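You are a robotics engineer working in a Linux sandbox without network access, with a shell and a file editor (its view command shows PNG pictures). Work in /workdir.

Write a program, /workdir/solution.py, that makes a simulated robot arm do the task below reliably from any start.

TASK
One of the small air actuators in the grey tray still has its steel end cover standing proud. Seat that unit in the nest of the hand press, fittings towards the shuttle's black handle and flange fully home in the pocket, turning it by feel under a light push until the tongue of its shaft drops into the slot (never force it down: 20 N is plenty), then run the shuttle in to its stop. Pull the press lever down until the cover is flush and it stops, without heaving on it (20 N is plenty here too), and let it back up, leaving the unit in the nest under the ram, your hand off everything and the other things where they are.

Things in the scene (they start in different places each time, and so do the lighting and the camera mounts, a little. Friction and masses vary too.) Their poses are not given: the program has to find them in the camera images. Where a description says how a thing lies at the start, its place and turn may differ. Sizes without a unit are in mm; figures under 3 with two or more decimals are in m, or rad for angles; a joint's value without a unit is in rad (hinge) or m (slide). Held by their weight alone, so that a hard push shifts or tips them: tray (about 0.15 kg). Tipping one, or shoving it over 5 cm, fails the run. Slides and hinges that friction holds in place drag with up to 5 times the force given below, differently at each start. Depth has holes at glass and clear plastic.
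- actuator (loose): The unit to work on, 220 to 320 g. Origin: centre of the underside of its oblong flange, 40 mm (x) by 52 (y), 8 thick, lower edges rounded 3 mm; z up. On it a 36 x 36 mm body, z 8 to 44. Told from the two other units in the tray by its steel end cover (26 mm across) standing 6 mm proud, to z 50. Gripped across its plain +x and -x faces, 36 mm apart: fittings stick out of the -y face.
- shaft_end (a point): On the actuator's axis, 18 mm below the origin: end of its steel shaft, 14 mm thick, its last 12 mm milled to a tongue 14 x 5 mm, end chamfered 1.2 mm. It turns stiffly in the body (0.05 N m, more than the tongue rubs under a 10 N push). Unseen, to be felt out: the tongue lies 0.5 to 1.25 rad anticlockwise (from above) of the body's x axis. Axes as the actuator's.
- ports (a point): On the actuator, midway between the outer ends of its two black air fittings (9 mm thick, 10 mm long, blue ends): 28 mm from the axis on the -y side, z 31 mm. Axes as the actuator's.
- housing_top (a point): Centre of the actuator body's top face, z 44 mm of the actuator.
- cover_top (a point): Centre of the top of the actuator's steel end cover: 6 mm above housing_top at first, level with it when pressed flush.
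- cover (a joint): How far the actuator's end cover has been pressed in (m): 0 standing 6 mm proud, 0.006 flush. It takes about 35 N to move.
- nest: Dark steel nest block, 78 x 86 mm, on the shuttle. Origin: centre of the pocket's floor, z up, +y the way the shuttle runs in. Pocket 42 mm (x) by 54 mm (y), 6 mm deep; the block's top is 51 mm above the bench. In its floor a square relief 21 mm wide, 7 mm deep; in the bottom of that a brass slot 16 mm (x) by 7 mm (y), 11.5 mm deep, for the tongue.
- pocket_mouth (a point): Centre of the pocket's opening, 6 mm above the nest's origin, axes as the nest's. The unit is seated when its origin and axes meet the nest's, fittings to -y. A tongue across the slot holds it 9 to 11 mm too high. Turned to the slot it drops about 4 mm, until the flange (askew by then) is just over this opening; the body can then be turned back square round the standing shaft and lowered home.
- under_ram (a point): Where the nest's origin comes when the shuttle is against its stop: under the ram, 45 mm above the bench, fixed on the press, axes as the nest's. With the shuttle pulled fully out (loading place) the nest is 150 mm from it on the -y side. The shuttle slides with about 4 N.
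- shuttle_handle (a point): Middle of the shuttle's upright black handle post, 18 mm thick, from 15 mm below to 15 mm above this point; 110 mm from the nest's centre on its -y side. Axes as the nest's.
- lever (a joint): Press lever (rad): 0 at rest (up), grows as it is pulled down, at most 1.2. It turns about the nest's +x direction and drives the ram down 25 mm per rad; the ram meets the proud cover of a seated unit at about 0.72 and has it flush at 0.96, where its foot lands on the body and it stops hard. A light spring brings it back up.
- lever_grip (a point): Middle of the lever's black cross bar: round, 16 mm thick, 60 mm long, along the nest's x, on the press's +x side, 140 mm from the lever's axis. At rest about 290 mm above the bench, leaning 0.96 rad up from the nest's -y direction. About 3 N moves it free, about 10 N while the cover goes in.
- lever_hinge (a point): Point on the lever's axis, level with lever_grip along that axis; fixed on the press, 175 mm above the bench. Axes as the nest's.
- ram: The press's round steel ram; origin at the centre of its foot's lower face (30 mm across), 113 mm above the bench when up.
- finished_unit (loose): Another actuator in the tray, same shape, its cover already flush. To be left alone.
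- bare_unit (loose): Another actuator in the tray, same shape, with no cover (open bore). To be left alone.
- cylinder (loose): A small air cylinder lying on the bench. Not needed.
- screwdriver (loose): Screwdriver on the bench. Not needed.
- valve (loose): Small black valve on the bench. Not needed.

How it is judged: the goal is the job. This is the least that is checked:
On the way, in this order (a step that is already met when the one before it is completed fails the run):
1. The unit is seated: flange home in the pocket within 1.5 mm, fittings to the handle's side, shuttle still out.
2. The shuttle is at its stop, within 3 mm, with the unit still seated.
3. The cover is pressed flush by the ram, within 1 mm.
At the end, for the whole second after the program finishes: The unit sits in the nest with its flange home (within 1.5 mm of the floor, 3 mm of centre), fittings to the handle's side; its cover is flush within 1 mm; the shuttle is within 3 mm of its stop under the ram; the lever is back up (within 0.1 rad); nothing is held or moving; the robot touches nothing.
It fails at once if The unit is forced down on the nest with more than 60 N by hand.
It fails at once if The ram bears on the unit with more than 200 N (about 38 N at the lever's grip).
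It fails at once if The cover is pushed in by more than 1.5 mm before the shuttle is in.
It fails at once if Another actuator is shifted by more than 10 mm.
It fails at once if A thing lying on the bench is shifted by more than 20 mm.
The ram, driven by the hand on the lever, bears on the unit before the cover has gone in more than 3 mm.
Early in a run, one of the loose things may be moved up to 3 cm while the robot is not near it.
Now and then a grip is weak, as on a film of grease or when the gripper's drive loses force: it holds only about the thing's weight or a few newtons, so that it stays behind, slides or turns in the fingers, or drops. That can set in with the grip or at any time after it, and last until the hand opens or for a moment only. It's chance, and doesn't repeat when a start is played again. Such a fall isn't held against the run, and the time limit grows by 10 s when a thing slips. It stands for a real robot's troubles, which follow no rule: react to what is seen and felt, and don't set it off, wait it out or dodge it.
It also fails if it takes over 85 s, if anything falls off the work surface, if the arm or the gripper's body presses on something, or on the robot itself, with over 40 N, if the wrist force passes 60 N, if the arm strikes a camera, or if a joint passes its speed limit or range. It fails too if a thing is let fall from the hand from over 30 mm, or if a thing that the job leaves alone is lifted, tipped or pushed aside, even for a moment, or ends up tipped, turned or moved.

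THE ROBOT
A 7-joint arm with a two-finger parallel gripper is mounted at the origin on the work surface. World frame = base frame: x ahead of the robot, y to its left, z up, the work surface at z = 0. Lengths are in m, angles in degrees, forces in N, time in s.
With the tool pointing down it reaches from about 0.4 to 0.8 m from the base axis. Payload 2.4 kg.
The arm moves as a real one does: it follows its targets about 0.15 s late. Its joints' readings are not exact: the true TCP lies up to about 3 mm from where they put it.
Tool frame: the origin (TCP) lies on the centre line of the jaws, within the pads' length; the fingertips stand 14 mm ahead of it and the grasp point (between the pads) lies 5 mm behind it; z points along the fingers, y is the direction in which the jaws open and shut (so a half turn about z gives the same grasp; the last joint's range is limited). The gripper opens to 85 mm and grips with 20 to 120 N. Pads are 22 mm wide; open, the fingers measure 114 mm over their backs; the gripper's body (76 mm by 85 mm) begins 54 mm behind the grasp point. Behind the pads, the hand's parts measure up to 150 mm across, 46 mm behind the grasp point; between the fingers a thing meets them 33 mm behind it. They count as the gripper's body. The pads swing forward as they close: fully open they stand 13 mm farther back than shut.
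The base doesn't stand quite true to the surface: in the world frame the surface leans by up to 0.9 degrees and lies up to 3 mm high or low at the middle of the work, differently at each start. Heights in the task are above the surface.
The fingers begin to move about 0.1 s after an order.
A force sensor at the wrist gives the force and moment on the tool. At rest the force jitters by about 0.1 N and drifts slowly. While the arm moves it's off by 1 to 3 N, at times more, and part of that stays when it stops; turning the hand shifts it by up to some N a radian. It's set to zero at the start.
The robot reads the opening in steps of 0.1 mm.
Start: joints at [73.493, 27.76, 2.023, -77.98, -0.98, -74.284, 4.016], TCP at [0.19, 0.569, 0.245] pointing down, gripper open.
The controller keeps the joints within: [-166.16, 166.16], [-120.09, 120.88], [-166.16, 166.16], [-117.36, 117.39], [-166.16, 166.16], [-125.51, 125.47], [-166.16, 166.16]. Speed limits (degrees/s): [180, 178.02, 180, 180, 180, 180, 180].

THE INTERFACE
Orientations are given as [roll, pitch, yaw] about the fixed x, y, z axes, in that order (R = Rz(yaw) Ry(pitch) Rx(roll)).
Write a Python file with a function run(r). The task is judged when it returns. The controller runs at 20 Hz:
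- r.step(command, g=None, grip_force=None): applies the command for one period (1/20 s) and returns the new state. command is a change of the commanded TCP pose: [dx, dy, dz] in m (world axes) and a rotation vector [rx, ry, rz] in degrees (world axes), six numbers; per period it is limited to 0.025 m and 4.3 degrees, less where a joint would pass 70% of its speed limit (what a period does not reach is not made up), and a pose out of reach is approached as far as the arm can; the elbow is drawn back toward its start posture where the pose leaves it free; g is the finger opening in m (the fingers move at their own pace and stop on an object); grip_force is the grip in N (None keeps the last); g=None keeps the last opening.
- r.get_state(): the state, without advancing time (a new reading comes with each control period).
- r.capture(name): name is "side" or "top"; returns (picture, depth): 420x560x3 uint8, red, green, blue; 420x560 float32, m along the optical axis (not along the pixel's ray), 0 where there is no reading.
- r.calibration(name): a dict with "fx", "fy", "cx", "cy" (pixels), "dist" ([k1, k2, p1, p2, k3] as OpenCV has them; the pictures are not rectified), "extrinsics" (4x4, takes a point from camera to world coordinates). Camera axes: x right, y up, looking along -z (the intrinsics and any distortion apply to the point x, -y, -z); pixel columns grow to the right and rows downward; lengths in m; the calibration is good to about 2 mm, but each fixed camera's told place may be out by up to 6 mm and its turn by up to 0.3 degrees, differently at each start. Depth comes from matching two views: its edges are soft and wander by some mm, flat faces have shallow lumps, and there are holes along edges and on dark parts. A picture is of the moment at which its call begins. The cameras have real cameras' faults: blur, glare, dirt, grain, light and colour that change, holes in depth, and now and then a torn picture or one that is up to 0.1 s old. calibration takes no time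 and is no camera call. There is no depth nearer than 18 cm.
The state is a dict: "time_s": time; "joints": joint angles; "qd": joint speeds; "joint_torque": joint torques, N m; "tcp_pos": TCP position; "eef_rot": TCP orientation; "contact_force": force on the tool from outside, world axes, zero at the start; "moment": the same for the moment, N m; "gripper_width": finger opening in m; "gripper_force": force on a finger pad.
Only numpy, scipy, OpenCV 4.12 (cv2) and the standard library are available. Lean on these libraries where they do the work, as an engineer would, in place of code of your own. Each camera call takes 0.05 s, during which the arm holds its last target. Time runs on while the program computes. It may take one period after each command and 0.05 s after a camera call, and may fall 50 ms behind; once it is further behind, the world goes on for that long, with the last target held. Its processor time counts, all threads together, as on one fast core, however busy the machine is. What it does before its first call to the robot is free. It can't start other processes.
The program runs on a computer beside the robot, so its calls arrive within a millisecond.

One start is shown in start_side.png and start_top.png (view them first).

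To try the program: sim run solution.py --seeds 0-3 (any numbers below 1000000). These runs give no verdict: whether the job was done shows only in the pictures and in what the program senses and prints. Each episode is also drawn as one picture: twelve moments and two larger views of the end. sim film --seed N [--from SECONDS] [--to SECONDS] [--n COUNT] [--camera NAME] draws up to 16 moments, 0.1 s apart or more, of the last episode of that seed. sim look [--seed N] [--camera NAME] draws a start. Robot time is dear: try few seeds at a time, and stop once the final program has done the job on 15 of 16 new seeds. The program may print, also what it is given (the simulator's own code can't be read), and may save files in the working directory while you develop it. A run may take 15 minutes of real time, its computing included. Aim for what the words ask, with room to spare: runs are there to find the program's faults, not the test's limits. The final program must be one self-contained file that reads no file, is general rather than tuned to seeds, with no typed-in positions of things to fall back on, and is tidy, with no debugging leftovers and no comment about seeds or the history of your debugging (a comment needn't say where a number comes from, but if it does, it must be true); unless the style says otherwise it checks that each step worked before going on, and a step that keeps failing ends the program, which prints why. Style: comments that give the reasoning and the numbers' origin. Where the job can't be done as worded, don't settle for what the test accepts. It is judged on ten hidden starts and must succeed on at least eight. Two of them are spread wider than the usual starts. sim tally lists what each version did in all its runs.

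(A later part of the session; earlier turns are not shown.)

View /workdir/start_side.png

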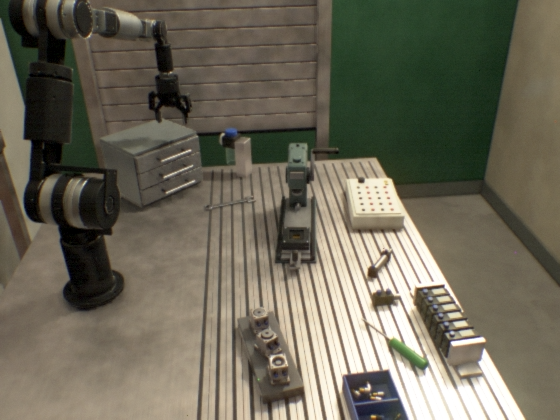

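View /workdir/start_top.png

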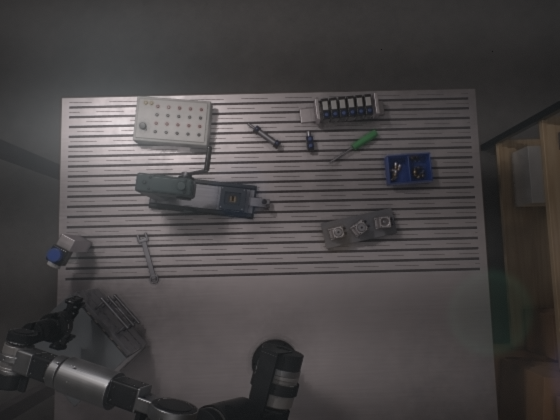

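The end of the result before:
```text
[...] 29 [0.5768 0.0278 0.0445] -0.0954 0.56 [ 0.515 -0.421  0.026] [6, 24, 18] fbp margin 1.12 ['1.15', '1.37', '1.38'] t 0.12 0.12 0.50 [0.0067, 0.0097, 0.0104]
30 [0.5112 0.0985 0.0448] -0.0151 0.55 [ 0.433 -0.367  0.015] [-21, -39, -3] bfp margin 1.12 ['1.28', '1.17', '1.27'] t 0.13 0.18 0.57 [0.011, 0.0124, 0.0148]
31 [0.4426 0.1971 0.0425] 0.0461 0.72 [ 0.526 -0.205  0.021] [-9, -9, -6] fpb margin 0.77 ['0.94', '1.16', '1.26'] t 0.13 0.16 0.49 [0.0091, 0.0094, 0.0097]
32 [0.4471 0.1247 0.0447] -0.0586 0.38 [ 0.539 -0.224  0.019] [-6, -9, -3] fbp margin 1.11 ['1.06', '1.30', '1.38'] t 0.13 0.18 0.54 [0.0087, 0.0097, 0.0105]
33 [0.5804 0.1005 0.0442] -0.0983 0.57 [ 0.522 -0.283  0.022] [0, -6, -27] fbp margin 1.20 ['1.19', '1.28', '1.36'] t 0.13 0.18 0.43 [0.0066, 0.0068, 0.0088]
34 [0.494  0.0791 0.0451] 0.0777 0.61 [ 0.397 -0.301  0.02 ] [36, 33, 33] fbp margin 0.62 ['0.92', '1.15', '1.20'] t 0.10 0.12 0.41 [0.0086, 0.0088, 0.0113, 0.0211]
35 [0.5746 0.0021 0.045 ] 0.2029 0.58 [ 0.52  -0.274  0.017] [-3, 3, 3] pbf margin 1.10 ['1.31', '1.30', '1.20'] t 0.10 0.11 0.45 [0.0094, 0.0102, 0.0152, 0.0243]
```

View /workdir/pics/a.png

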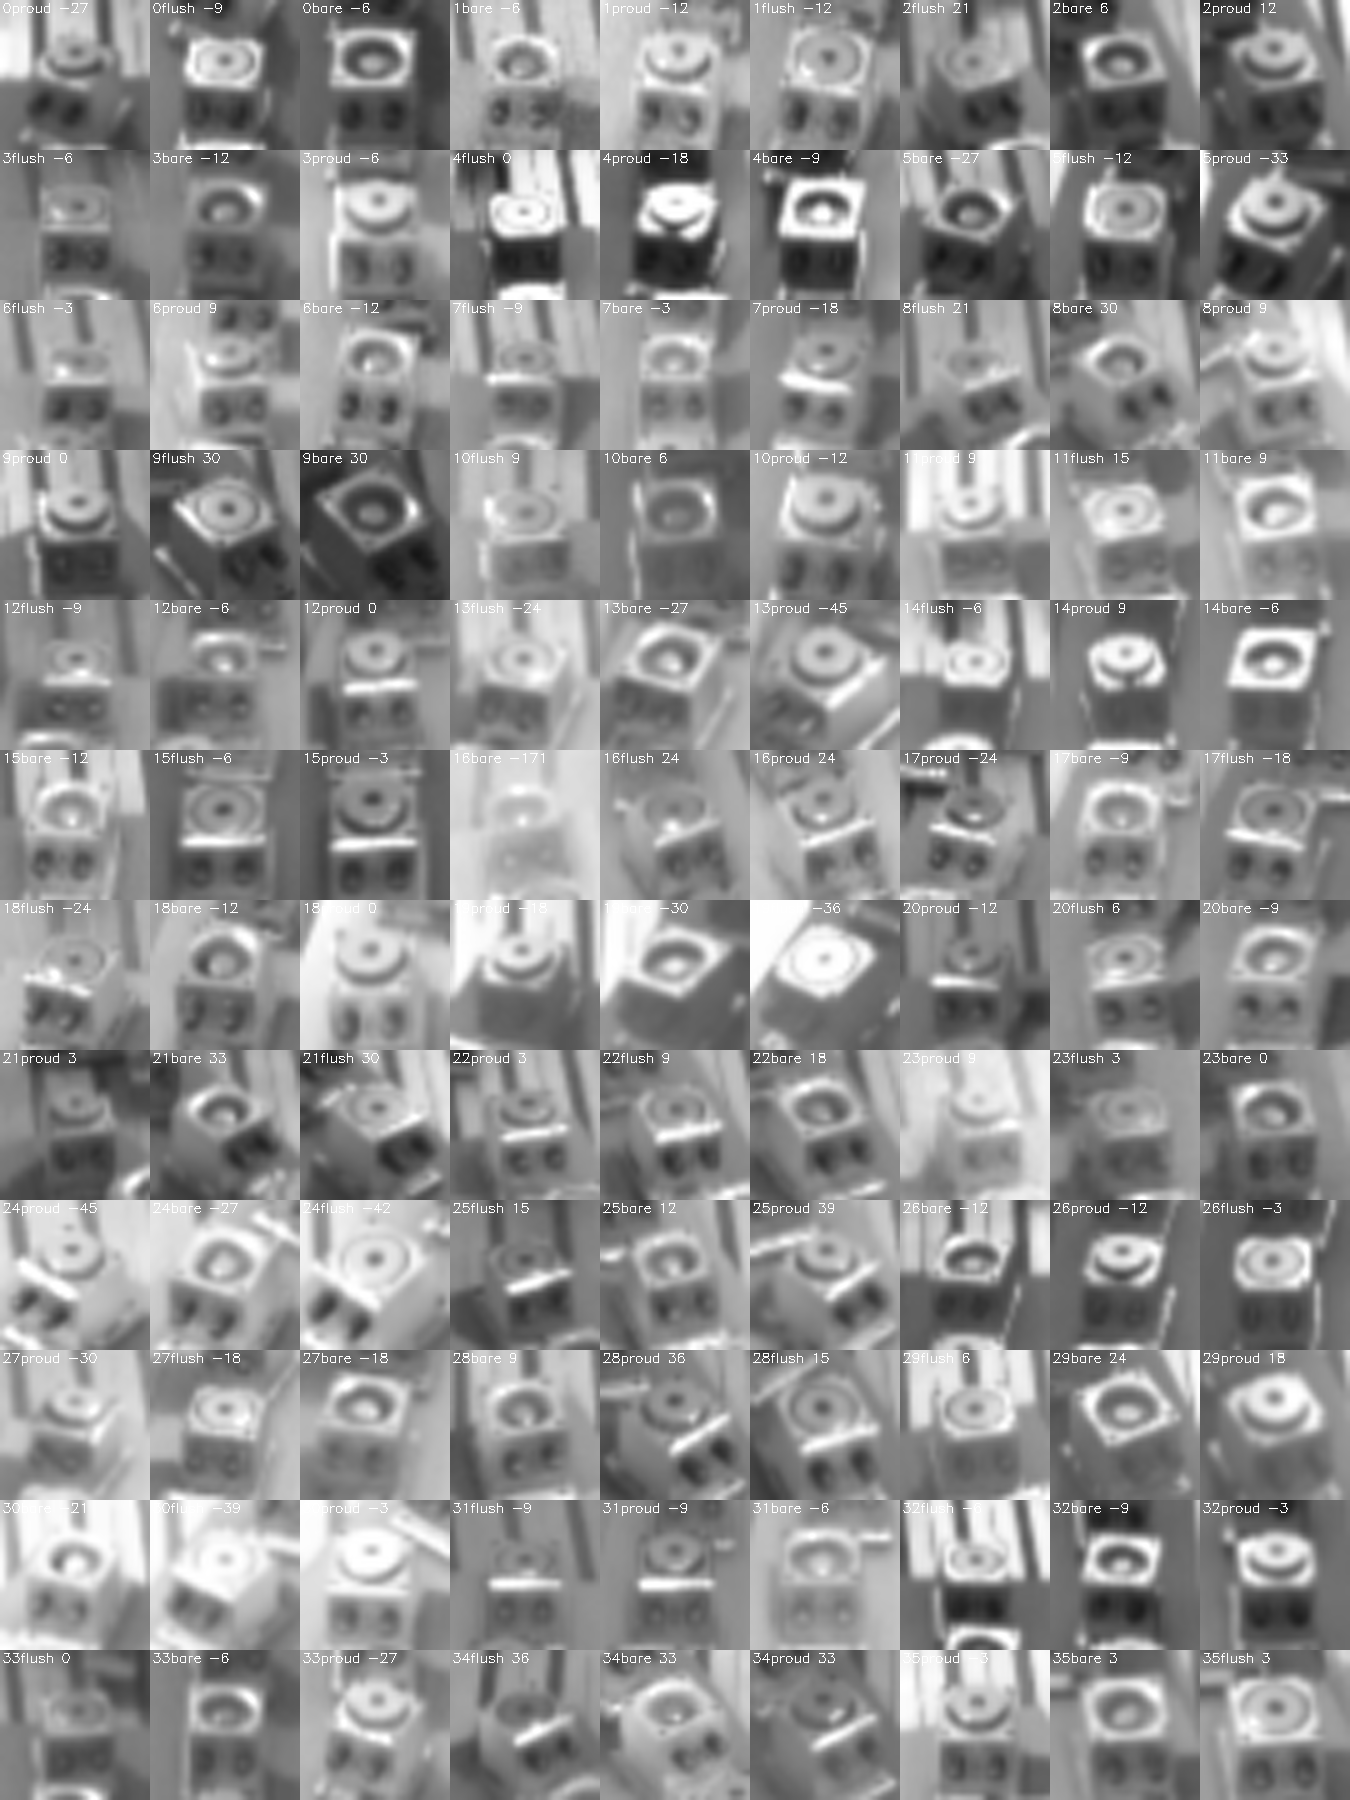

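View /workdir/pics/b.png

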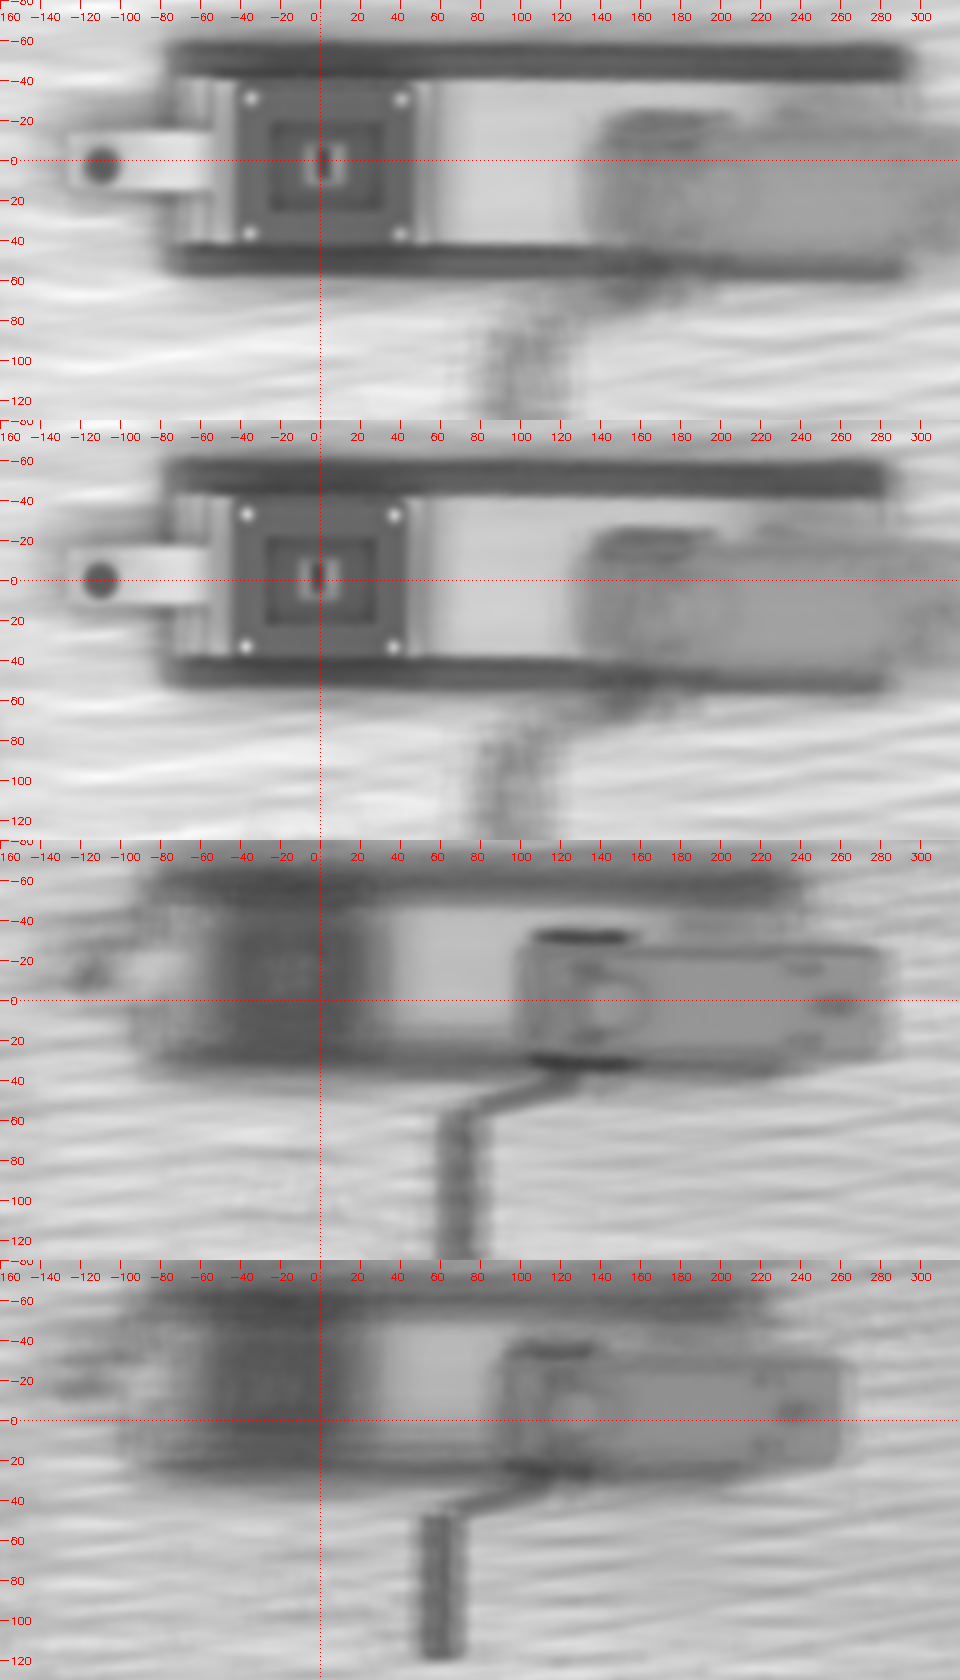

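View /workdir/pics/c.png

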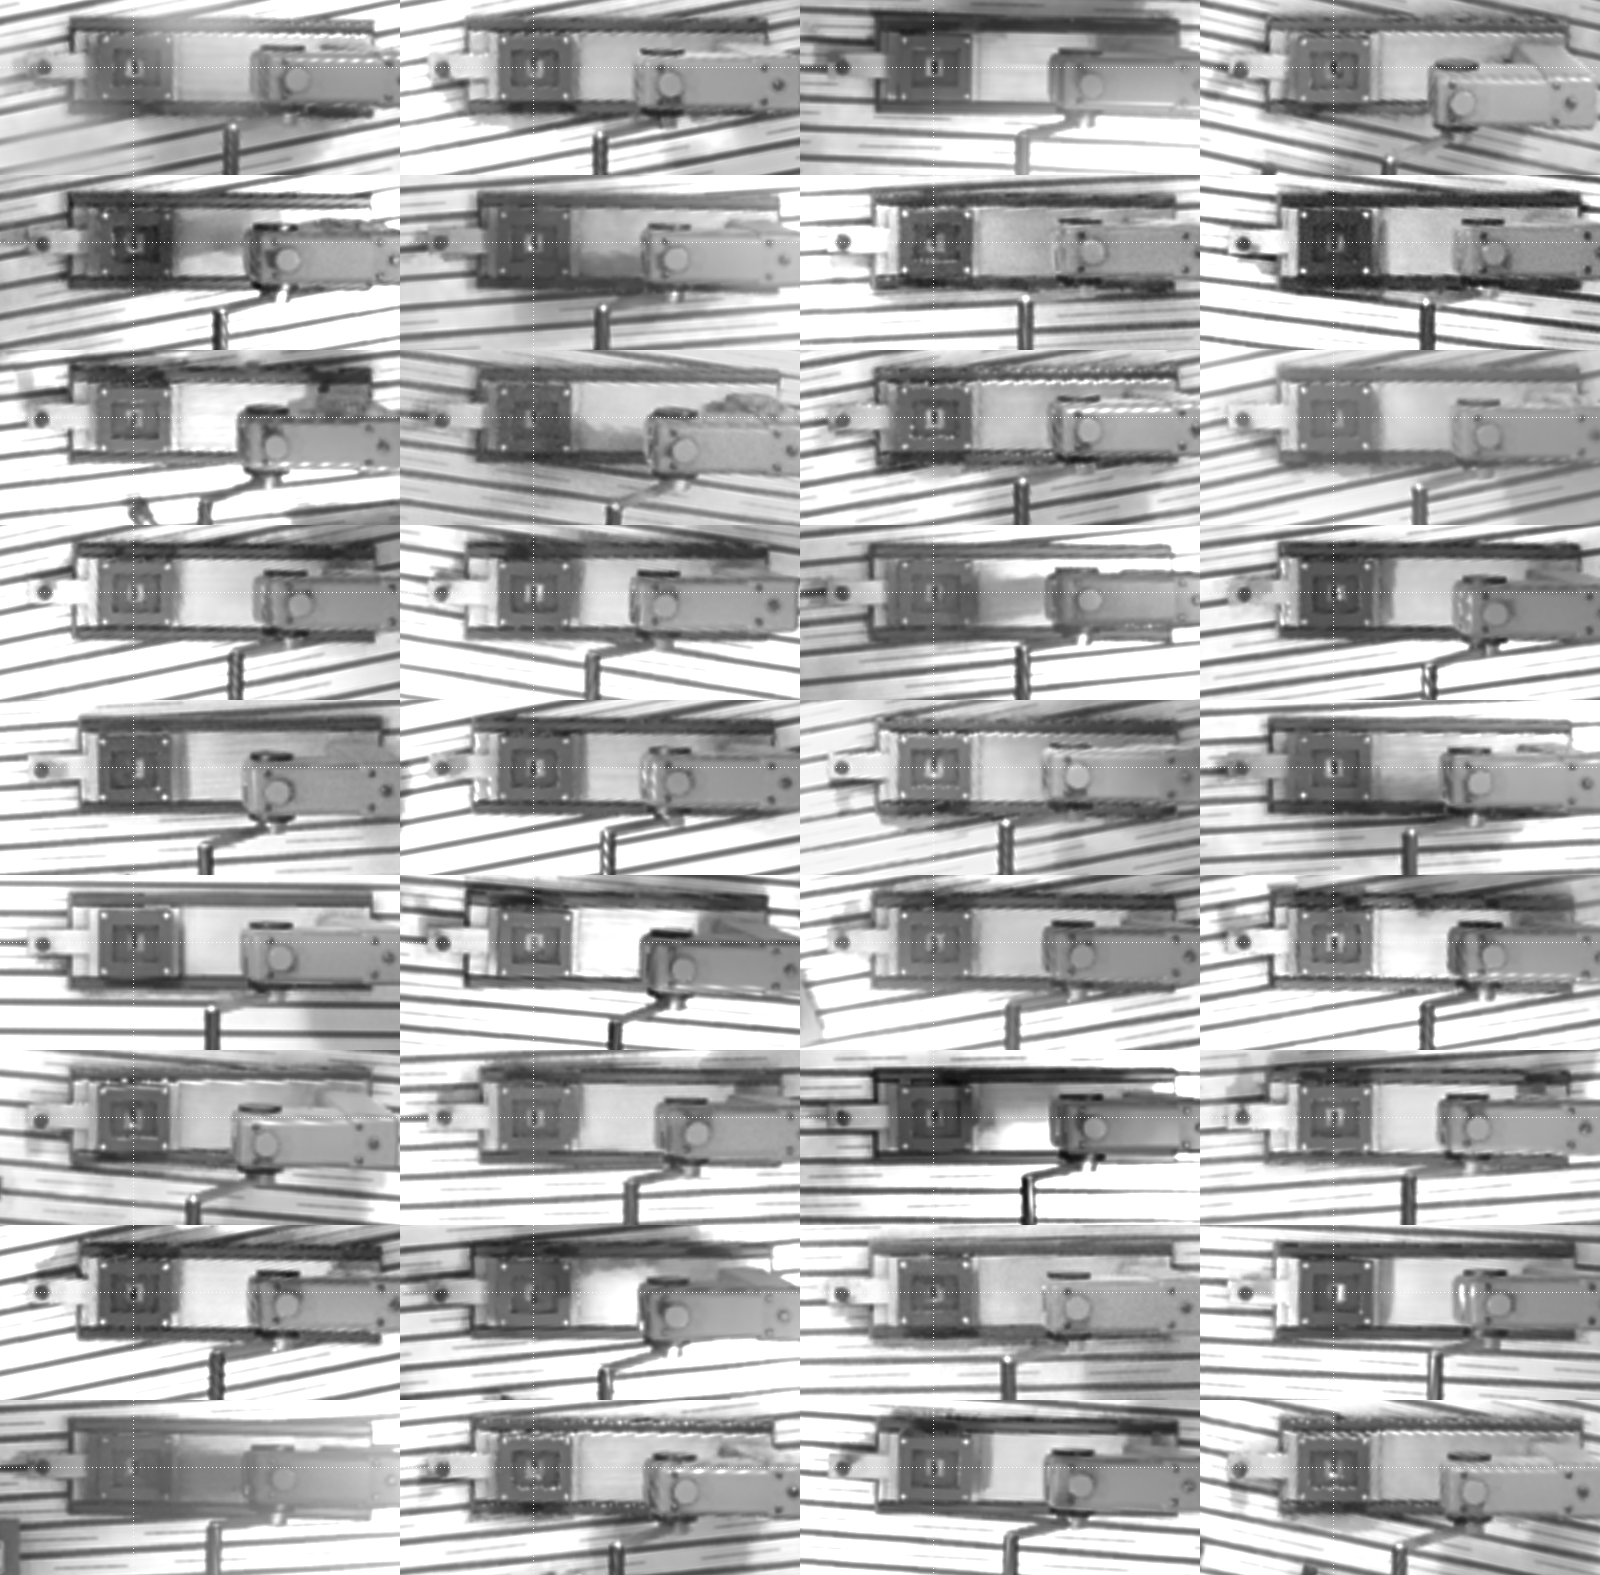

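```bash
cd /workdir; cat > exp1.py <<'E'
import pickle,time
class A:
    def __init__(s,r):
        s.r=r;s.st=r.get_state();s.p=s.st['tcp_pos'].copy();s.R=Rotation.from_euler('xyz',s.st['eef_rot'],degrees=True).as_matrix();s.log=[];s.tag=''
    def step(s,p=None,R=None,g=None):
        p=s.p if p is None else p;R=s.R if R is None else R
        s.st=s.r.step(np.r_[p-s.p,Rotation.from_matrix(R@s.R.T).as_rotvec(degrees=True)],g=g);s.p=p.copy();s.R=R
        s.log.append((s.tag,s.p.copy(),s.st))
    def move(s,p,R,T):
        p0,R0=s.p,s.R;rv=Rotation.from_matrix(R@R0.T).as_rotvec();n=int(T*20)
        for i in range(1,n+1):
            u=i/n;u=u*u*(3-2*u);s.step(p0+(p-p0)*u,Rotation.from_rotvec(rv*u).as_matrix()@R0)
    def wait(s,n):
        for _ in range(n): s.step()
    def probe(s,d,v,th,mx):
        s.wait(6);f0=s.st['contact_force'].copy()
        for i in range(int(mx/v*20)):
            s.step(s.p+d*v/20)
            if -(s.st['contact_force']-f0)@d>th: break
        s.wait(10)
def run(r):
    top=Camera(r,'top');top.look(5);n,yaw=find_press(top);F=top.level@rot_z(yaw)
    a=A(r);R=F@np.array([[0,1,0],[1,0,0],[0,0,-1.]])
    a.step(g=0);a.tag='go'
    a.move(np.array([.3,.45,.36]),a.R,1);a.move(n+F@[-.03,-.03,.3],R,2);a.move(n+F@[-.03,0,.04],R,1.5)
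    a.tag='down';a.probe(-F[:,2],.008,4,.04);zt=(a.st['tcp_pos']-n)@F[:,2]
    a.tag='mv';a.move(n+F@[-.03,0,zt+.004],R,.4);a.move(n+F@[0,0,zt+.004],R,.6)
    a.tag='floor';a.probe(-F[:,2],.015,4,.012)
    for nm,d,v in (('x+',F[:,0],.008),('x-',-F[:,0],.016),('y-',-F[:,1],.016),('y+',F[:,1],.008)):
        a.tag='mv';a.move(n+F@[0,0,zt-.004],R,.6);a.tag=nm;a.probe(d,v,4,.03)
    a.tag='up';a.move(n+F@[0,0,zt-.004],R,.6);a.move(n+F@[0,0,.07],R,.6);a.wait(10)
    a.tag='rot';a.move(a.p,F@rot_z(-1.3)@F.T@R,1.5);a.wait(10)
    pickle.dump((n,F,a.log),open('data/exp.pkl','wb'))
E
cat part_vision.py exp1.py > e.py; sim run e.py --seeds 0-0
cat > show.py <<'E'
import pickle,numpy as np
n,F,L=pickle.load(open('data/exp.pkl','rb'));np.set_printoptions(precision=2,suppress=True,linewidth=200,sign=' ',floatmode='fixed')
for i,(t,p,s) in enumerate(L):
    f=s['contact_force']@F
    if i%5==0 or (abs(f).max()>3 and t!='go'): print(t,'%.2f'%s['time_s'],(p-n)@F*1e3,(s['tcp_pos']-p)@F*1e3,f,s['moment']@F,'%.1f'%(s['gripper_width']*1e3))
print(s['joints'],s['eef_rot'])
E
python3 show.py
```

```text
seed 0: ran (27.0 s)
  peaks (forces smoothed over 0.04 s; joint_speed as a share of its limit): {'wrist_N': 26.57, 'joint_speed': 0.36}
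seed 0 drawn, picture: /workdir/pics/film_37_0.png
1 run
 0.30 [-381.25  319.33  194.61] [-0.00  0.00  0.00] [-0.05 -0.01 -0.04] [ 0.00  0.02 -0.00] 85.4
go 0.55 [-360.61  304.83  212.76] [-16.29  11.33 -12.92] [-1.00  0.64 -1.19] [ 0.03  0.05 -0.01] 59.1
go 0.80 [-315.18  272.93  252.68] [-26.13  19.04 -22.23] [-0.73  0.40 -0.68] [ 0.01  0.00 -0.02] 20.3
go 1.05 [-269.76  241.03  292.61] [-23.74  16.59 -21.04] [-0.02  0.12  0.15] [-0.00 -0.01 -0.02] 0.0
go 1.30 [-249.11  226.53  310.76] [-7.42  5.37 -6.57] [-0.27 -0.64  0.34] [-0.03 -0.03  0.01] 0.0
go 1.55 [-239.69  215.51  310.30] [-7.23  9.29  0.71] [-0.49  0.75  0.13] [ 0.05  0.01 -0.01] 0.0
go 1.80 [-214.87  186.45  309.08] [-15.27  17.90   0.94] [-0.73  0.46 -0.27] [ 0.01  0.02 -0.01] 0.0
go 2.05 [-179.78  145.36  307.35] [-20.36  24.11   1.53] [ 0.51  0.54  0.02] [ 0.02  0.01  0.00] 0.0
go 2.30 [-139.55   98.27  305.38] [-22.81  27.03   1.78] [-0.61  0.95  0.44] [ 0.02  0.01 -0.01] 0.0
go 2.55 [-99.33  51.17 303.40] [-22.43  26.51   1.81] [-0.41  0.04 -0.08] [-0.01 -0.00  0.01] 0.0
go 2.80 [-64.24  10.08 301.68] [-19.29  22.38   2.34] [ 0.27  0.04 -0.66] [ 0.01  0.00 -0.02] 0.0
go 3.05 [-39.41 -18.98 300.46] [-13.97  14.16   1.15] [-0.08 -0.59  0.42] [-0.02 -0.02  0.01] 0.0
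go 3.30 [-30.00 -30.00 300.00] [-4.32  3.35  0.78] [-0.31 -0.27 -0.27] [-0.01  0.01 -0.00] 0.0
go 3.55 [-30.00 -27.78 280.74] [ 0.73 -0.45 15.57] [-0.37 -0.14  0.27] [ 0.00  0.02  0.01] 0.0
go 3.80 [-30.00 -22.22 232.59] [ 0.35 -2.50 29.35] [-0.21 -0.29  0.74] [-0.00  0.03  0.00] 0.0
go 4.05 [-30.00 -15.00 170.00] [ 0.89 -4.14 36.50] [-0.37  0.01  0.29] [-0.01  0.01  0.01] 0.0
go 4.30 [-30.00  -7.78 107.41] [ 0.58 -3.91 35.22] [-0.16 -0.21  0.12] [ 0.00  0.02 -0.02] 0.0
go 4.55 [-30.00  -2.22  59.26] [-0.12 -2.57 25.59] [-0.10  0.90 -0.90] [ 0.00  0.03  0.00] 0.0
go 4.80 [-30.00  -0.00  40.00] [-0.55 -0.80  7.75] [-0.79 -0.12 -0.92] [ 0.00  0.05  0.00] 0.0
down 5.05 [-30.00  -0.00  40.00] [ 0.18  0.49  0.94] [-0.66 -0.03 -0.10] [ 0.01  0.01 -0.00] 0.0
down 5.30 [-30.00  -0.00  38.40] [ 0.15  0.68  1.86] [-0.49 -0.04 -0.04] [-0.01  0.02  0.01] 0.0
down 5.55 [-30.00  -0.00  36.40] [ 0.10  0.44  1.63] [-0.51 -0.03  0.25] [-0.00  0.03  0.01] 0.0
down 5.80 [-30.00  -0.00  34.40] [ 0.09  0.37  1.48] [-0.48  0.03 -0.06] [-0.01  0.02  0.00] 0.0
down 6.05 [-30.00  -0.00  32.40] [ 0.09  0.35  1.46] [-0.54  0.04  0.01] [-0.00  0.01  0.01] 0.0
down 6.30 [-30.00  -0.00  30.40] [ 0.09  0.35  1.46] [-0.57 -0.05 -0.13] [-0.01  0.00  0.01] 0.0
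down 6.55 [-30.00  -0.00  28.40] [ 0.09  0.35  1.46] [-0.62 -0.12 -0.06] [ 0.01  0.03  0.01] 0.0
down 6.80 [-30.00  -0.00  26.40] [ 0.09  0.35  1.46] [-0.74  0.14 -0.00] [ 0.00  0.02 -0.01] 0.0
down 7.05 [-30.00  -0.00  24.40] [ 0.09  0.35  1.46] [-0.64 -0.06  0.03] [ 0.00  0.02  0.00] 0.0
down 7.30 [-30.00  -0.00  22.40] [ 0.09  0.35  1.46] [-0.50  0.12 -0.15] [ 0.01  0.00 -0.01] 0.0
down 7.50 [-30.00  -0.00  20.80] [ 0.11  0.35  1.56] [-1.79 -0.38  7.27] [-0.10  0.33  0.00] 0.0
down 7.55 [-30.00  -0.00  20.80] [ 0.11  0.35  1.54] [-2.77 -0.43 11.28] [-0.13  0.50  0.02] 0.0
down 7.60 [-30.00  -0.00  20.80] [ 0.12  0.35  1.53] [-3.35 -0.67 12.47] [-0.15  0.61  0.00] 0.0
down 7.65 [-30.00  -0.00  20.80] [ 0.12  0.35  1.52] [-3.81 -1.00 13.57] [-0.21  0.70  0.01] 0.0
down 7.70 [-30.00  -0.00  20.80] [ 0.13  0.35  1.52] [-4.37 -1.23 14.66] [-0.29  0.80  0.01] 0.0
down 7.75 [-30.00  -0.00  20.80] [ 0.14  0.36  1.51] [-4.94 -1.42 15.70] [-0.32  0.92 -0.01] 0.0
down 7.80 [-30.00  -0.00  20.80] [ 0.15  0.36  1.50] [-5.34 -1.57 16.85] [-0.38  1.04 -0.01] 0.0
down 7.85 [-30.00  -0.00  20.80] [ 0.15  0.36  1.50] [-5.93 -1.95 17.84] [-0.42  1.11  0.01] 0.0
down 7.90 [-30.00  -0.00  20.80] [ 0.16  0.37  1.49] [-6.47 -2.06 18.98] [-0.46  1.24  0.00] 0.0
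down 7.95 [-30.00  -0.00  20.80] [ 0.16  0.36  1.48] [-6.36 -1.78 21.00] [-0.39  1.21  0.01] 0.0
down 8.00 [-30.00  -0.00  20.80] [ 0.17  0.36  1.47] [-6.91 -2.08 22.00] [-0.46  1.30  0.01] 0.0
mv 8.05 [-30.00  -0.00  21.04] [ 0.17  0.36  1.24] [-6.92 -1.95 22.47] [-0.46  1.32  0.01] 0.0
mv 8.10 [-30.00  -0.00  21.66] [ 0.17  0.36  0.61] [-6.83 -1.82 23.17] [-0.42  1.31 -0.01] 0.0
mv 8.15 [-30.00  -0.00  22.53] [ 0.16  0.36 -0.25] [-6.20 -1.68 20.26] [-0.39  1.18 -0.01] 0.0
mv 8.20 [-30.00  -0.00  23.54] [ 0.15  0.36 -1.20] [-4.65 -1.58 12.60] [-0.35  0.87 -0.00] 0.0
mv 8.25 [-30.00  -0.00  24.54] [ 0.13  0.36 -2.17] [-2.53 -0.86  5.76] [-0.20  0.46 -0.01] 0.0
mv 8.30 [-30.00  -0.00  25.42] [ 0.17  0.39 -2.92] [-0.19  0.12 -0.16] [ 0.01  0.01  0.01] 0.0
mv 8.55 [-25.31  -0.00  26.27] [-4.98 -0.40 -0.96] [-0.76 -0.02 -0.21] [ 0.00  0.03 -0.01] 0.0
mv 8.80 [-7.78 -0.00 26.27] [-9.65  0.56  1.01] [-0.38  0.24 -0.21] [-0.01  0.02 -0.00] 0.0
floor 9.05 [  0.00   0.00  26.27] [-2.22  0.16  0.16] [-0.64 -0.48 -0.09] [-0.02 -0.01  0.01] 0.0
floor 9.30 [  0.00   0.00  26.27] [-0.21  0.18  0.12] [-0.65 -0.13  0.00] [-0.01  0.03  0.02] 0.0
floor 9.55 [-0.00 -0.00 22.52] [ 0.26  0.69  3.04] [-0.49 -0.04 -0.05] [-0.02  0.03  0.01] 0.0
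floor 9.80 [-0.00 -0.00 18.77] [ 0.41  0.65  2.76] [-0.54 -0.11  0.05] [-0.01  0.02 -0.01] 0.0
floor 10.05 [-0.00 -0.00 15.02] [ 0.18  0.41  2.51] [-0.77  0.10 -0.01] [-0.02  0.05 -0.00] 0.0
floor 10.15 [-0.00 -0.00 14.27] [ 0.21  0.39  1.92] [-2.64 -0.19 12.25] [-0.08  0.48  0.00] -0.0
floor 10.20 [-0.00 -0.00 14.27] [ 0.22  0.39  1.87] [-3.80 -0.39 16.31] [-0.03  0.63  0.02] -0.0
floor 10.25 [-0.00 -0.00 14.27] [ 0.23  0.39  1.86] [-4.31 -0.71 18.09] [-0.08  0.70  0.01] -0.0
floor 10.30 [-0.00 -0.00 14.27] [ 0.24  0.39  1.85] [-4.69 -0.97 18.70] [-0.11  0.82  0.04] -0.0
floor 10.35 [-0.00 -0.00 14.27] [ 0.25  0.40  1.84] [-5.19 -1.27 19.51] [-0.19  0.90  0.04] -0.0
floor 10.40 [-0.00 -0.00 14.27] [ 0.26  0.40  1.83] [-5.78 -1.44 20.53] [-0.24  1.02  0.01] -0.0
floor 10.45 [-0.00 -0.00 14.27] [ 0.27  0.40  1.82] [-6.28 -1.65 21.38] [-0.25  1.10  0.05] -0.0
floor 10.50 [-0.00 -0.00 14.27] [ 0.28  0.41  1.81] [-6.75 -1.87 22.42] [-0.28  1.18  0.02] -0.0
floor 10.55 [-0.00 -0.00 14.27] [ 0.29  0.42  1.81] [-7.23 -2.09 23.25] [-0.35  1.31  0.05] -0.0
floor 10.60 [-0.00 -0.00 14.27] [ 0.30  0.42  1.80] [-7.64 -2.33 24.22] [-0.39  1.38  0.03] -0.0
mv 10.65 [-0.00 -0.00 14.35] [ 0.32  0.42  1.71] [-8.21 -2.57 25.09] [-0.41  1.47  0.04] -0.0
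mv 10.70 [-0.00 -0.00 14.57] [ 0.31  0.42  1.49] [-8.05 -2.45 25.48] [-0.39  1.47  0.03] -0.0
mv 10.75 [-0.00 -0.00 14.90] [ 0.31  0.42  1.16] [-8.15 -2.42 25.27] [-0.39  1.45  0.04] -0.0
mv 10.80 [-0.00 -0.00 15.31] [ 0.30  0.42  0.78] [-7.38 -2.27 22.52] [-0.35  1.31  0.03] -0.0
mv 10.85 [-0.00 -0.00 15.78] [ 0.28  0.41  0.34] [-6.40 -1.87 19.80] [-0.29  1.13  0.03] -0.0
mv 10.90 [-0.00 -0.00 16.27] [ 0.26  0.41 -0.12] [-5.43 -1.58 16.38] [-0.29  0.98  0.03] -0.0
mv 10.95 [-0.00  0.00 16.77] [ 0.24  0.41 -0.58] [-4.53 -1.35 12.65] [-0.24  0.80  0.02] -0.0
mv 11.00 [-0.00 -0.00 17.24] [ 0.22  0.41 -1.00] [-3.35 -0.92  8.58] [-0.18  0.60  0.01] -0.0
mv 11.05 [-0.00 -0.00 17.65] [ 0.19  0.40 -1.37] [-2.14 -0.51  4.49] [-0.12  0.35  0.01] -0.0
x+ 11.30 [-0.00 -0.00 18.27] [ 0.00  0.23 -0.72] [-0.73 -0.14  0.01] [-0.01  0.00 -0.01] 0.0
x+ 11.55 [ 0.40 -0.00 18.27] [-0.29  0.34  0.15] [-0.60  0.18 -0.12] [-0.01  0.04 -0.02] 0.0
x+ 11.80 [ 2.40 -0.00 18.27] [-1.77 -0.18  0.40] [-0.56  0.07 -0.13] [-0.01  0.02 -0.02] 0.0
x+ 12.05 [ 4.40 -0.00 18.27] [-1.07  0.31  0.73] [-0.52  0.03 -0.39] [-0.00  0.02 -0.00] 0.0
x+ 12.30 [ 6.40 -0.00 18.27] [-1.06  0.31  0.37] [-0.77  0.21 -0.27] [ 0.00  0.03  0.02] 0.0
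x+ 12.55 [ 8.40 -0.00 18.27] [-1.04  0.33  0.34] [-0.57  0.27  0.12] [ 0.00  0.02  0.00] 0.0
x+ 12.80 [10.40 -0.00 18.27] [-1.03  0.34  0.34] [-0.54  0.38 -0.05] [-0.02  0.01  0.00] 0.0
x+ 13.00 [12.00 -0.00 18.27] [-1.69  0.35  0.27] [-3.23 -0.08  2.44] [-0.03  0.55 -0.02] -0.0
x+ 13.05 [12.40 -0.00 18.27] [-2.03  0.34  0.26] [-4.72 -0.08  3.47] [-0.04  0.83 -0.03] -0.0
x+ 13.10 [12.80 -0.00 18.27] [-2.37  0.35  0.25] [-6.26 -0.07  4.68] [-0.08  1.12 -0.02] -0.0
x+ 13.15 [12.80 -0.00 18.27] [-2.31  0.35  0.24] [-7.43 -0.21  6.03] [-0.08  1.35 -0.05] -0.0
x+ 13.20 [12.80 -0.00 18.27] [-2.28  0.35  0.23] [-8.41 -0.19  6.84] [-0.06  1.50 -0.04] -0.0
x+ 13.25 [12.80 -0.00 18.27] [-2.27  0.36  0.23] [-8.80 -0.40  7.17] [-0.09  1.58 -0.05] -0.0
x+ 13.30 [12.80 -0.00 18.27] [-2.26  0.36  0.23] [-8.92 -0.58  6.99] [-0.11  1.59 -0.04] -0.0
x+ 13.35 [12.80 -0.00 18.27] [-2.26  0.36  0.23] [-8.96 -0.52  7.25] [-0.14  1.61 -0.03] -0.0
x+ 13.40 [12.80 -0.00 18.27] [-2.26  0.36  0.22] [-9.05 -0.47  6.82] [-0.09  1.60 -0.03] -0.0
x+ 13.45 [12.80 -0.00 18.27] [-2.26  0.36  0.21] [-9.32 -0.59  7.46] [-0.15  1.63 -0.04] -0.0
x+ 13.50 [12.80 -0.00 18.27] [-2.26  0.36  0.21] [-9.15 -0.50  7.48] [-0.13  1.62 -0.05] -0.0
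x+ 13.55 [12.80 -0.00 18.27] [-2.26  0.36  0.19] [-9.24 -0.59  7.30] [-0.15  1.65 -0.04] -0.0
x+ 13.60 [12.80 -0.00 18.27] [-2.25  0.36  0.19] [-9.54 -0.76  7.52] [-0.15  1.68 -0.05] -0.0
mv 13.65 [12.55 -0.00 18.27] [-2.00  0.36  0.19] [-9.33 -0.56  7.57] [-0.15  1.65 -0.07] -0.0
mv 13.70 [11.85 -0.00 18.27] [-1.30  0.37  0.18] [-9.23 -0.85  7.28] [-0.20  1.64 -0.03] -0.0
mv 13.75 [10.80 -0.00 18.27] [-0.25  0.37  0.17] [-9.42 -0.96  7.40] [-0.20  1.65 -0.05] -0.0
mv 13.80 [ 9.48 -0.00 18.27] [ 1.05  0.37  0.16] [-9.00 -0.57  7.27] [-0.12  1.59 -0.05] -0.0
mv 13.85 [ 7.99 -0.00 18.27] [ 2.48  0.35  0.04] [-6.73  0.42  5.50] [ 0.04  1.18 -0.04] -0.0
mv 13.90 [ 6.40 -0.00 18.27] [ 3.91  0.37 -0.11] [-3.27 -0.11  2.30] [-0.04  0.50 -0.01] -0.0
mv 14.05 [ 2.00 -0.00 18.27] [ 5.01  0.58 -0.26] [-0.78  0.33 -0.01] [ 0.00  0.04  0.00] 0.0
x- 14.30 [-0.00 -0.00 18.27] [ 0.96  0.32  0.39] [-0.69  0.15  0.06] [-0.01  0.04 -0.01] 0.0
x- 14.55 [-0.80 -0.00 18.27] [ 1.06  0.40  0.32] [-0.53 -0.07 -0.03] [-0.04  0.01  0.00] 0.0
x- 14.80 [-4.80 -0.00 18.27] [ 2.31  0.29  0.30] [-0.46 -0.04  0.01] [ 0.01  0.02  0.01] 0.0
x- 15.05 [-8.80 -0.00 18.27] [ 2.31  0.38  0.38] [-0.54 -0.21  0.20] [-0.02  0.03  0.00] 0.0
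x- 15.30 [-12.80  -0.00  18.27] [ 2.32  0.36  0.35] [-0.47 -0.17 -0.08] [-0.02  0.02 -0.00] 0.0
x- 15.55 [-16.80  -0.00  18.27] [ 2.33  0.35  0.35] [-0.53 -0.45 -0.31] [-0.02  0.03 -0.01] 0.0
x- 15.80 [-20.80  -0.00  18.27] [ 2.33  0.35  0.35] [-0.36  0.30 -0.24] [ 0.00  0.01  0.00] 0.0
x- 15.85 [-21.60  -0.00  18.27] [ 2.95  0.38  0.40] [ 3.33 -0.91 -2.71] [-0.22 -0.73 -0.02] -0.0
x- 15.90 [-22.40  -0.00  18.27] [ 3.66  0.35  0.44] [ 5.79 -0.11 -5.60] [-0.09 -1.19 -0.02] -0.0
x- 15.95 [-22.40  -0.00  18.27] [ 3.57  0.35  0.46] [ 8.40 -0.35 -7.53] [-0.14 -1.73 -0.04] -0.0
x- 16.00 [-22.40  -0.00  18.27] [ 3.52  0.33  0.48] [ 9.80 -0.01 -8.95] [-0.07 -2.00 -0.04] -0.0
x- 16.05 [-22.40  -0.00  18.27] [ 3.49  0.32  0.49] [10.47  0.03 -9.77] [-0.05 -2.14 -0.05] -0.0
x- 16.10 [-22.40  -0.00  18.27] [ 3.48  0.32  0.49] [10.90  0.28 -9.79] [-0.03 -2.19 -0.03] -0.0
x- 16.15 [-22.40  -0.00  18.27] [ 3.48  0.32  0.49] [10.77  0.24 -9.83] [-0.02 -2.18 -0.06] -0.0
x- 16.20 [-22.40  -0.00  18.27] [ 3.48  0.31  0.49] [10.77  0.29 -9.74] [-0.01 -2.17 -0.04] -0.0
x- 16.25 [-22.40  -0.00  18.27] [ 3.48  0.31  0.49] [10.75  0.37 -9.70] [ 0.01 -2.19 -0.03] -0.0
x- 16.30 [-22.40  -0.00  18.27] [ 3.48  0.31  0.49] [10.78  0.36 -9.76] [ 0.02 -2.17 -0.04] -0.0
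x- 16.35 [-22.40  -0.00  18.27] [ 3.48  0.31  0.49] [10.69  0.49 -9.74] [ 0.02 -2.18 -0.04] -0.0
x- 16.40 [-22.40  -0.00  18.27] [ 3.48  0.31  0.49] [10.61  0.40 -9.91] [ 0.01 -2.19 -0.04] -0.0
mv 16.45 [-21.96  -0.00  18.27] [ 3.04  0.31  0.50] [ 10.67   0.52 -10.05] [ 0.03 -2.18 -0.05] -0.0
mv 16.50 [-20.74  -0.00  18.27] [ 1.82  0.31  0.50] [ 10.67   0.67 -10.08] [ 0.05 -2.13 -0.03] -0.0
mv 16.55 [-18.90  -0.00  18.27] [-0.02  0.31  0.50] [10.58  0.73 -9.98] [ 0.06 -2.19 -0.03] -0.0
mv 16.60 [-16.59  -0.00  18.27] [-2.24  0.31  0.59] [ 7.15  0.40 -6.02] [ 0.02 -1.48 -0.04] -0.0
mv 16.80 [-5.81 -0.00 18.27] [-8.15  0.02  0.99] [-0.45  0.21 -0.15] [-0.02  0.01 -0.00] 0.0
y- 17.05 [-0.00 -0.00 18.27] [-2.02  0.40  0.25] [-0.14 -0.08  0.32] [-0.01  0.02 -0.00] 0.0
y- 17.30 [-0.00 -0.00 18.27] [-0.17  0.22  0.28] [-0.72 -0.03  0.04] [-0.01  0.02 -0.01] 0.0
y- 17.55 [ 0.00 -4.00 18.27] [ 0.45  3.14  0.26] [-0.53  0.10 -0.36] [-0.02  0.01  0.00] 0.0
y- 17.80 [ 0.00 -8.00 18.27] [-0.14  3.13  0.01] [-0.73  0.28  0.07] [ 0.00  0.04  0.01] 0.0
y- 18.05 [  0.00 -12.00  18.27] [ 0.06  2.83  0.32] [-0.42  0.17  0.23] [-0.00  0.01  0.00] 0.0
y- 18.30 [  0.00 -16.00  18.27] [ 0.09  2.63  0.34] [-0.11 -0.01 -0.06] [-0.02  0.00  0.00] 0.0
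y- 18.55 [  0.00 -20.00  18.27] [ 0.10  2.60  0.35] [-0.59  0.10  0.32] [ 0.01  0.04 -0.03] 0.0
y- 18.80 [  0.00 -24.00  18.27] [ 0.12  3.15  0.36] [-1.34  3.67 -0.28] [ 0.62  0.12 -0.01] 0.0
y- 18.85 [  0.00 -24.80  18.27] [ 0.12  3.75  0.41] [-1.25  4.87 -1.19] [ 0.89  0.13 -0.02] 0.0
y- 18.90 [  0.00 -24.80  18.27] [ 0.07  3.18  0.41] [-0.36  4.23 -1.28] [ 0.77  0.00 -0.01] 0.0
y- 18.95 [  0.00 -24.80  18.27] [ 0.05  2.56  0.40] [ 0.04  4.06 -1.06] [ 0.75 -0.05  0.00] 0.0
y- 19.00 [  0.00 -24.80  18.27] [ 0.04  2.10  0.40] [ 0.08  3.65 -1.04] [ 0.76 -0.08 -0.00] 0.0
y- 19.05 [  0.00 -24.80  18.27] [ 0.05  1.71  0.40] [-0.05  3.82 -1.04] [ 0.75 -0.03  0.01] 0.0
y- 19.10 [  0.00 -24.80  18.27] [ 0.07  1.37  0.38] [-0.39  3.92 -0.48] [ 0.75  0.03  0.00] 0.0
y- 19.15 [  0.00 -24.80  18.27] [ 0.08  1.16  0.37] [-0.60  3.94 -0.08] [ 0.75  0.08 -0.01] 0.0
y- 19.20 [  0.00 -24.80  18.27] [ 0.08  1.05  0.36] [-0.84  4.03  0.11] [ 0.75  0.11 -0.01] 0.0
y- 19.25 [  0.00 -24.80  18.27] [ 0.09  0.99  0.36] [-0.96  4.17  0.16] [ 0.75  0.10 -0.01] 0.0
y- 19.30 [  0.00 -24.80  18.27] [ 0.09  0.94  0.35] [-1.10  4.13  0.25] [ 0.77  0.13 -0.00] 0.0
y- 19.35 [  0.00 -24.80  18.27] [ 0.09  0.90  0.35] [-1.09  4.11  0.22] [ 0.74  0.14 -0.02] 0.0
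mv 19.40 [  0.00 -24.31  18.27] [ 0.10  0.37  0.35] [-1.22  3.94  0.33] [ 0.72  0.17 -0.01] 0.0
mv 19.45 [  0.00 -22.96  18.27] [ 0.10 -0.99  0.35] [-1.26  4.02  0.43] [ 0.72  0.16 -0.01] 0.0
mv 19.50 [  0.00 -20.92  18.27] [ 0.09 -3.11  0.36] [-0.91  4.31 -0.02] [ 0.77  0.12 -0.01] 0.0
mv 19.55 [  0.00 -18.37  18.27] [ 0.05 -5.78  0.39] [ 0.21  3.18 -1.27] [ 0.61 -0.10  0.01] 0.0
mv 19.80 [ 0.00 -3.87 18.27] [  1.08 -10.45   0.85] [-0.67  0.01 -0.07] [-0.01  0.02  0.01] 0.0
y+ 20.05 [-0.00 -0.00 18.27] [ 0.12 -1.04  0.26] [-0.65  0.22 -0.19] [ 0.02  0.03  0.01] 0.0
y+ 20.30 [-0.00  0.40 18.27] [ 0.05 -0.35  0.34] [-0.55  0.16  0.06] [ 0.02  0.02 -0.01] 0.0
y+ 20.55 [-0.00  2.40 18.27] [ 0.17 -0.92  0.39] [-0.33 -0.05 -0.15] [-0.00 -0.01  0.01] 0.0
y+ 20.80 [-0.00  4.40 18.27] [ 0.09 -0.80  0.33] [-0.43 -0.00  0.06] [-0.00  0.02  0.01] 0.0
y+ 21.05 [-0.00  6.40 18.27] [ 0.08 -0.77  0.34] [-0.65 -0.03 -0.04] [-0.01  0.01  0.00] 0.0
y+ 21.30 [-0.00  8.40 18.27] [ 0.09 -0.78  0.34] [-0.74  0.33  0.00] [-0.00  0.03  0.00] 0.0
y+ 21.50 [-0.00 10.00 18.27] [ 0.08 -1.89  0.31] [-0.53 -3.99  1.36] [-0.78 -0.01 -0.01] 0.0
y+ 21.55 [-0.00 10.00 18.27] [ 0.10 -1.71  0.30] [-1.08 -3.85  1.57] [-0.77  0.06  0.00] 0.0
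y+ 21.60 [-0.00 10.00 18.27] [ 0.12 -1.40  0.30] [-1.07 -3.82  1.54] [-0.75  0.15 -0.01] -0.0
y+ 21.65 [-0.00 10.00 18.27] [ 0.12 -1.13  0.30] [-1.27 -3.83  1.49] [-0.77  0.14 -0.01] -0.0
y+ 21.70 [-0.00 10.00 18.27] [ 0.10 -0.81  0.31] [-0.77 -3.96  1.21] [-0.76  0.04 -0.01] 0.0
y+ 21.75 [-0.00 10.00 18.27] [ 0.09 -0.56  0.33] [-0.39 -3.44  0.56] [-0.74 -0.01 -0.01] 0.0
y+ 21.80 [-0.00 10.00 18.27] [ 0.08 -0.40  0.33] [ 0.01 -3.68  0.50] [-0.74 -0.07 -0.01] 0.0
y+ 21.85 [-0.00 10.00 18.27] [ 0.08 -0.32  0.33] [ 0.23 -3.73  0.55] [-0.75 -0.10 -0.01] 0.0
y+ 21.90 [-0.00 10.00 18.27] [ 0.07 -0.26  0.34] [ 0.18 -3.76  0.33] [-0.76 -0.13 -0.01] 0.0
y+ 21.95 [-0.00 10.00 18.27] [ 0.07 -0.22  0.34] [ 0.32 -3.84  0.20] [-0.76 -0.15 -0.01] 0.0
y+ 22.00 [-0.00 10.00 18.27] [ 0.07 -0.17  0.34] [ 0.18 -3.87  0.37] [-0.77 -0.14 -0.02] 0.0
up 22.05 [-0.00  9.80 18.27] [ 0.08  0.11  0.33] [ 0.05 -3.82  0.42] [-0.77 -0.09 -0.02] 0.0
up 22.10 [-0.00  9.26 18.27] [ 0.09  0.74  0.33] [-0.08 -3.80  0.57] [-0.74 -0.08 -0.01] 0.0
up 22.15 [-0.00  8.44 18.27] [ 0.10  1.60  0.32] [-0.44 -3.73  0.49] [-0.76 -0.03 -0.00] 0.0
up 22.20 [-0.00  7.41 18.27] [ 0.13  2.66  0.32] [-0.75 -3.81  0.58] [-0.75  0.07 -0.01] 0.0
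up 22.25 [-0.00  6.24 18.27] [ 0.16  3.86  0.30] [-1.38 -3.66  0.99] [-0.72  0.15 -0.00] 0.0
up 22.30 [-0.00  5.00 18.27] [ 0.21  5.02  0.16] [-1.11 -1.36  1.56] [-0.33  0.14 -0.00] -0.0
up 22.55 [-0.00  0.20 18.27] [-0.58  4.91  0.00] [-0.57 -0.05 -0.36] [-0.02  0.03  0.01] 0.0
up 22.80 [ 0.00 -0.00 31.68] [ -0.38   0.95 -10.88] [-0.38  0.43 -0.70] [ 0.01  0.01 -0.00] 0.0
up 23.05 [  0.00   0.00  61.92] [ -0.04   0.23 -16.03] [-1.21 -0.39  0.73] [-0.01  0.03 -0.01] 0.0
up 23.30 [  0.00   0.00  70.00] [ 0.90  0.30 -1.14] [-0.51  0.21  0.62] [ 0.01  0.01 -0.00] 0.0
up 23.55 [  0.00   0.00  70.00] [-0.02  0.01  0.05] [-0.47  0.19  0.01] [ 0.01  0.03  0.01] 0.0
rot 23.80 [  0.00   0.00  70.00] [ 0.16  0.14  0.23] [-0.36 -0.03 -0.08] [-0.02  0.02  0.00] 0.0
rot 24.05 [  0.00   0.00  70.00] [ 0.46  0.37  1.29] [-0.48  0.40 -0.50] [ 0.00  0.02 -0.00] 0.0
rot 24.30 [  0.00   0.00  70.00] [ 0.43  0.36  1.26] [ 0.73  0.02 -0.22] [-0.02 -0.02  0.01] 0.0
rot 24.55 [  0.00   0.00  70.00] [ 0.40  0.36  1.22] [ 1.69 -0.16  0.22] [-0.00 -0.05 -0.02] 0.0
rot 24.80 [  0.00   0.00  70.00] [ 0.39  0.36  1.18] [ 1.97 -0.95  0.07] [-0.05 -0.08 -0.03] 0.0
rot 25.05 [  0.00   0.00  70.00] [ 0.41  0.35  1.17] [ 3.12 -1.70 -0.31] [-0.07 -0.10 -0.04] 0.0
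rot 25.15 [  0.00   0.00  70.00] [ 0.41  0.34  1.16] [ 3.10 -2.15 -0.11] [-0.06 -0.10 -0.03] 0.0
rot 25.20 [  0.00   0.00  70.00] [ 0.42  0.34  1.16] [ 3.25 -2.08  0.04] [-0.05 -0.11 -0.03] 0.0
rot 25.25 [  0.00   0.00  70.00] [ 0.43  0.32  1.16] [ 3.64 -2.60  0.04] [-0.07 -0.09 -0.03] 0.0
rot 25.30 [  0.00   0.00  70.00] [ 0.44  0.32  1.15] [ 3.11 -2.19  0.10] [-0.07 -0.09 -0.03] 0.0
rot 25.40 [  0.00   0.00  70.00] [ 0.50  0.66  0.79] [ 3.36 -2.20 -0.10] [-0.08 -0.11 -0.02] 0.0
rot 25.45 [  0.00   0.00  70.00] [ 0.49  0.94  0.67] [ 3.50 -1.96 -0.06] [-0.08 -0.11 -0.02] 0.0
rot 25.50 [  0.00   0.00  70.00] [ 0.23  1.00  0.53] [ 3.42 -1.95 -0.00] [-0.08 -0.13 -0.04] 0.0
rot 25.55 [  0.00   0.00  70.00] [ 0.04  0.89  0.41] [ 3.30 -2.26  0.05] [-0.07 -0.09 -0.03] 0.0
rot 25.60 [  0.00   0.00  70.00] [ 0.01  0.74  0.37] [ 3.42 -2.30  0.03] [-0.06 -0.13 -0.05] 0.0
rot 25.65 [  0.00   0.00  70.00] [ 0.03  0.59  0.37] [ 3.37 -2.16  0.10] [-0.05 -0.11 -0.04] 0.0
rot 25.70 [  0.00   0.00  70.00] [ 0.07  0.48  0.39] [ 3.28 -2.27  0.26] [-0.09 -0.12 -0.04] 0.0
[ 33.25  30.45 -13.44 -96.10   8.96 -54.19  12.61] [-179.45   -0.13    3.80]
```

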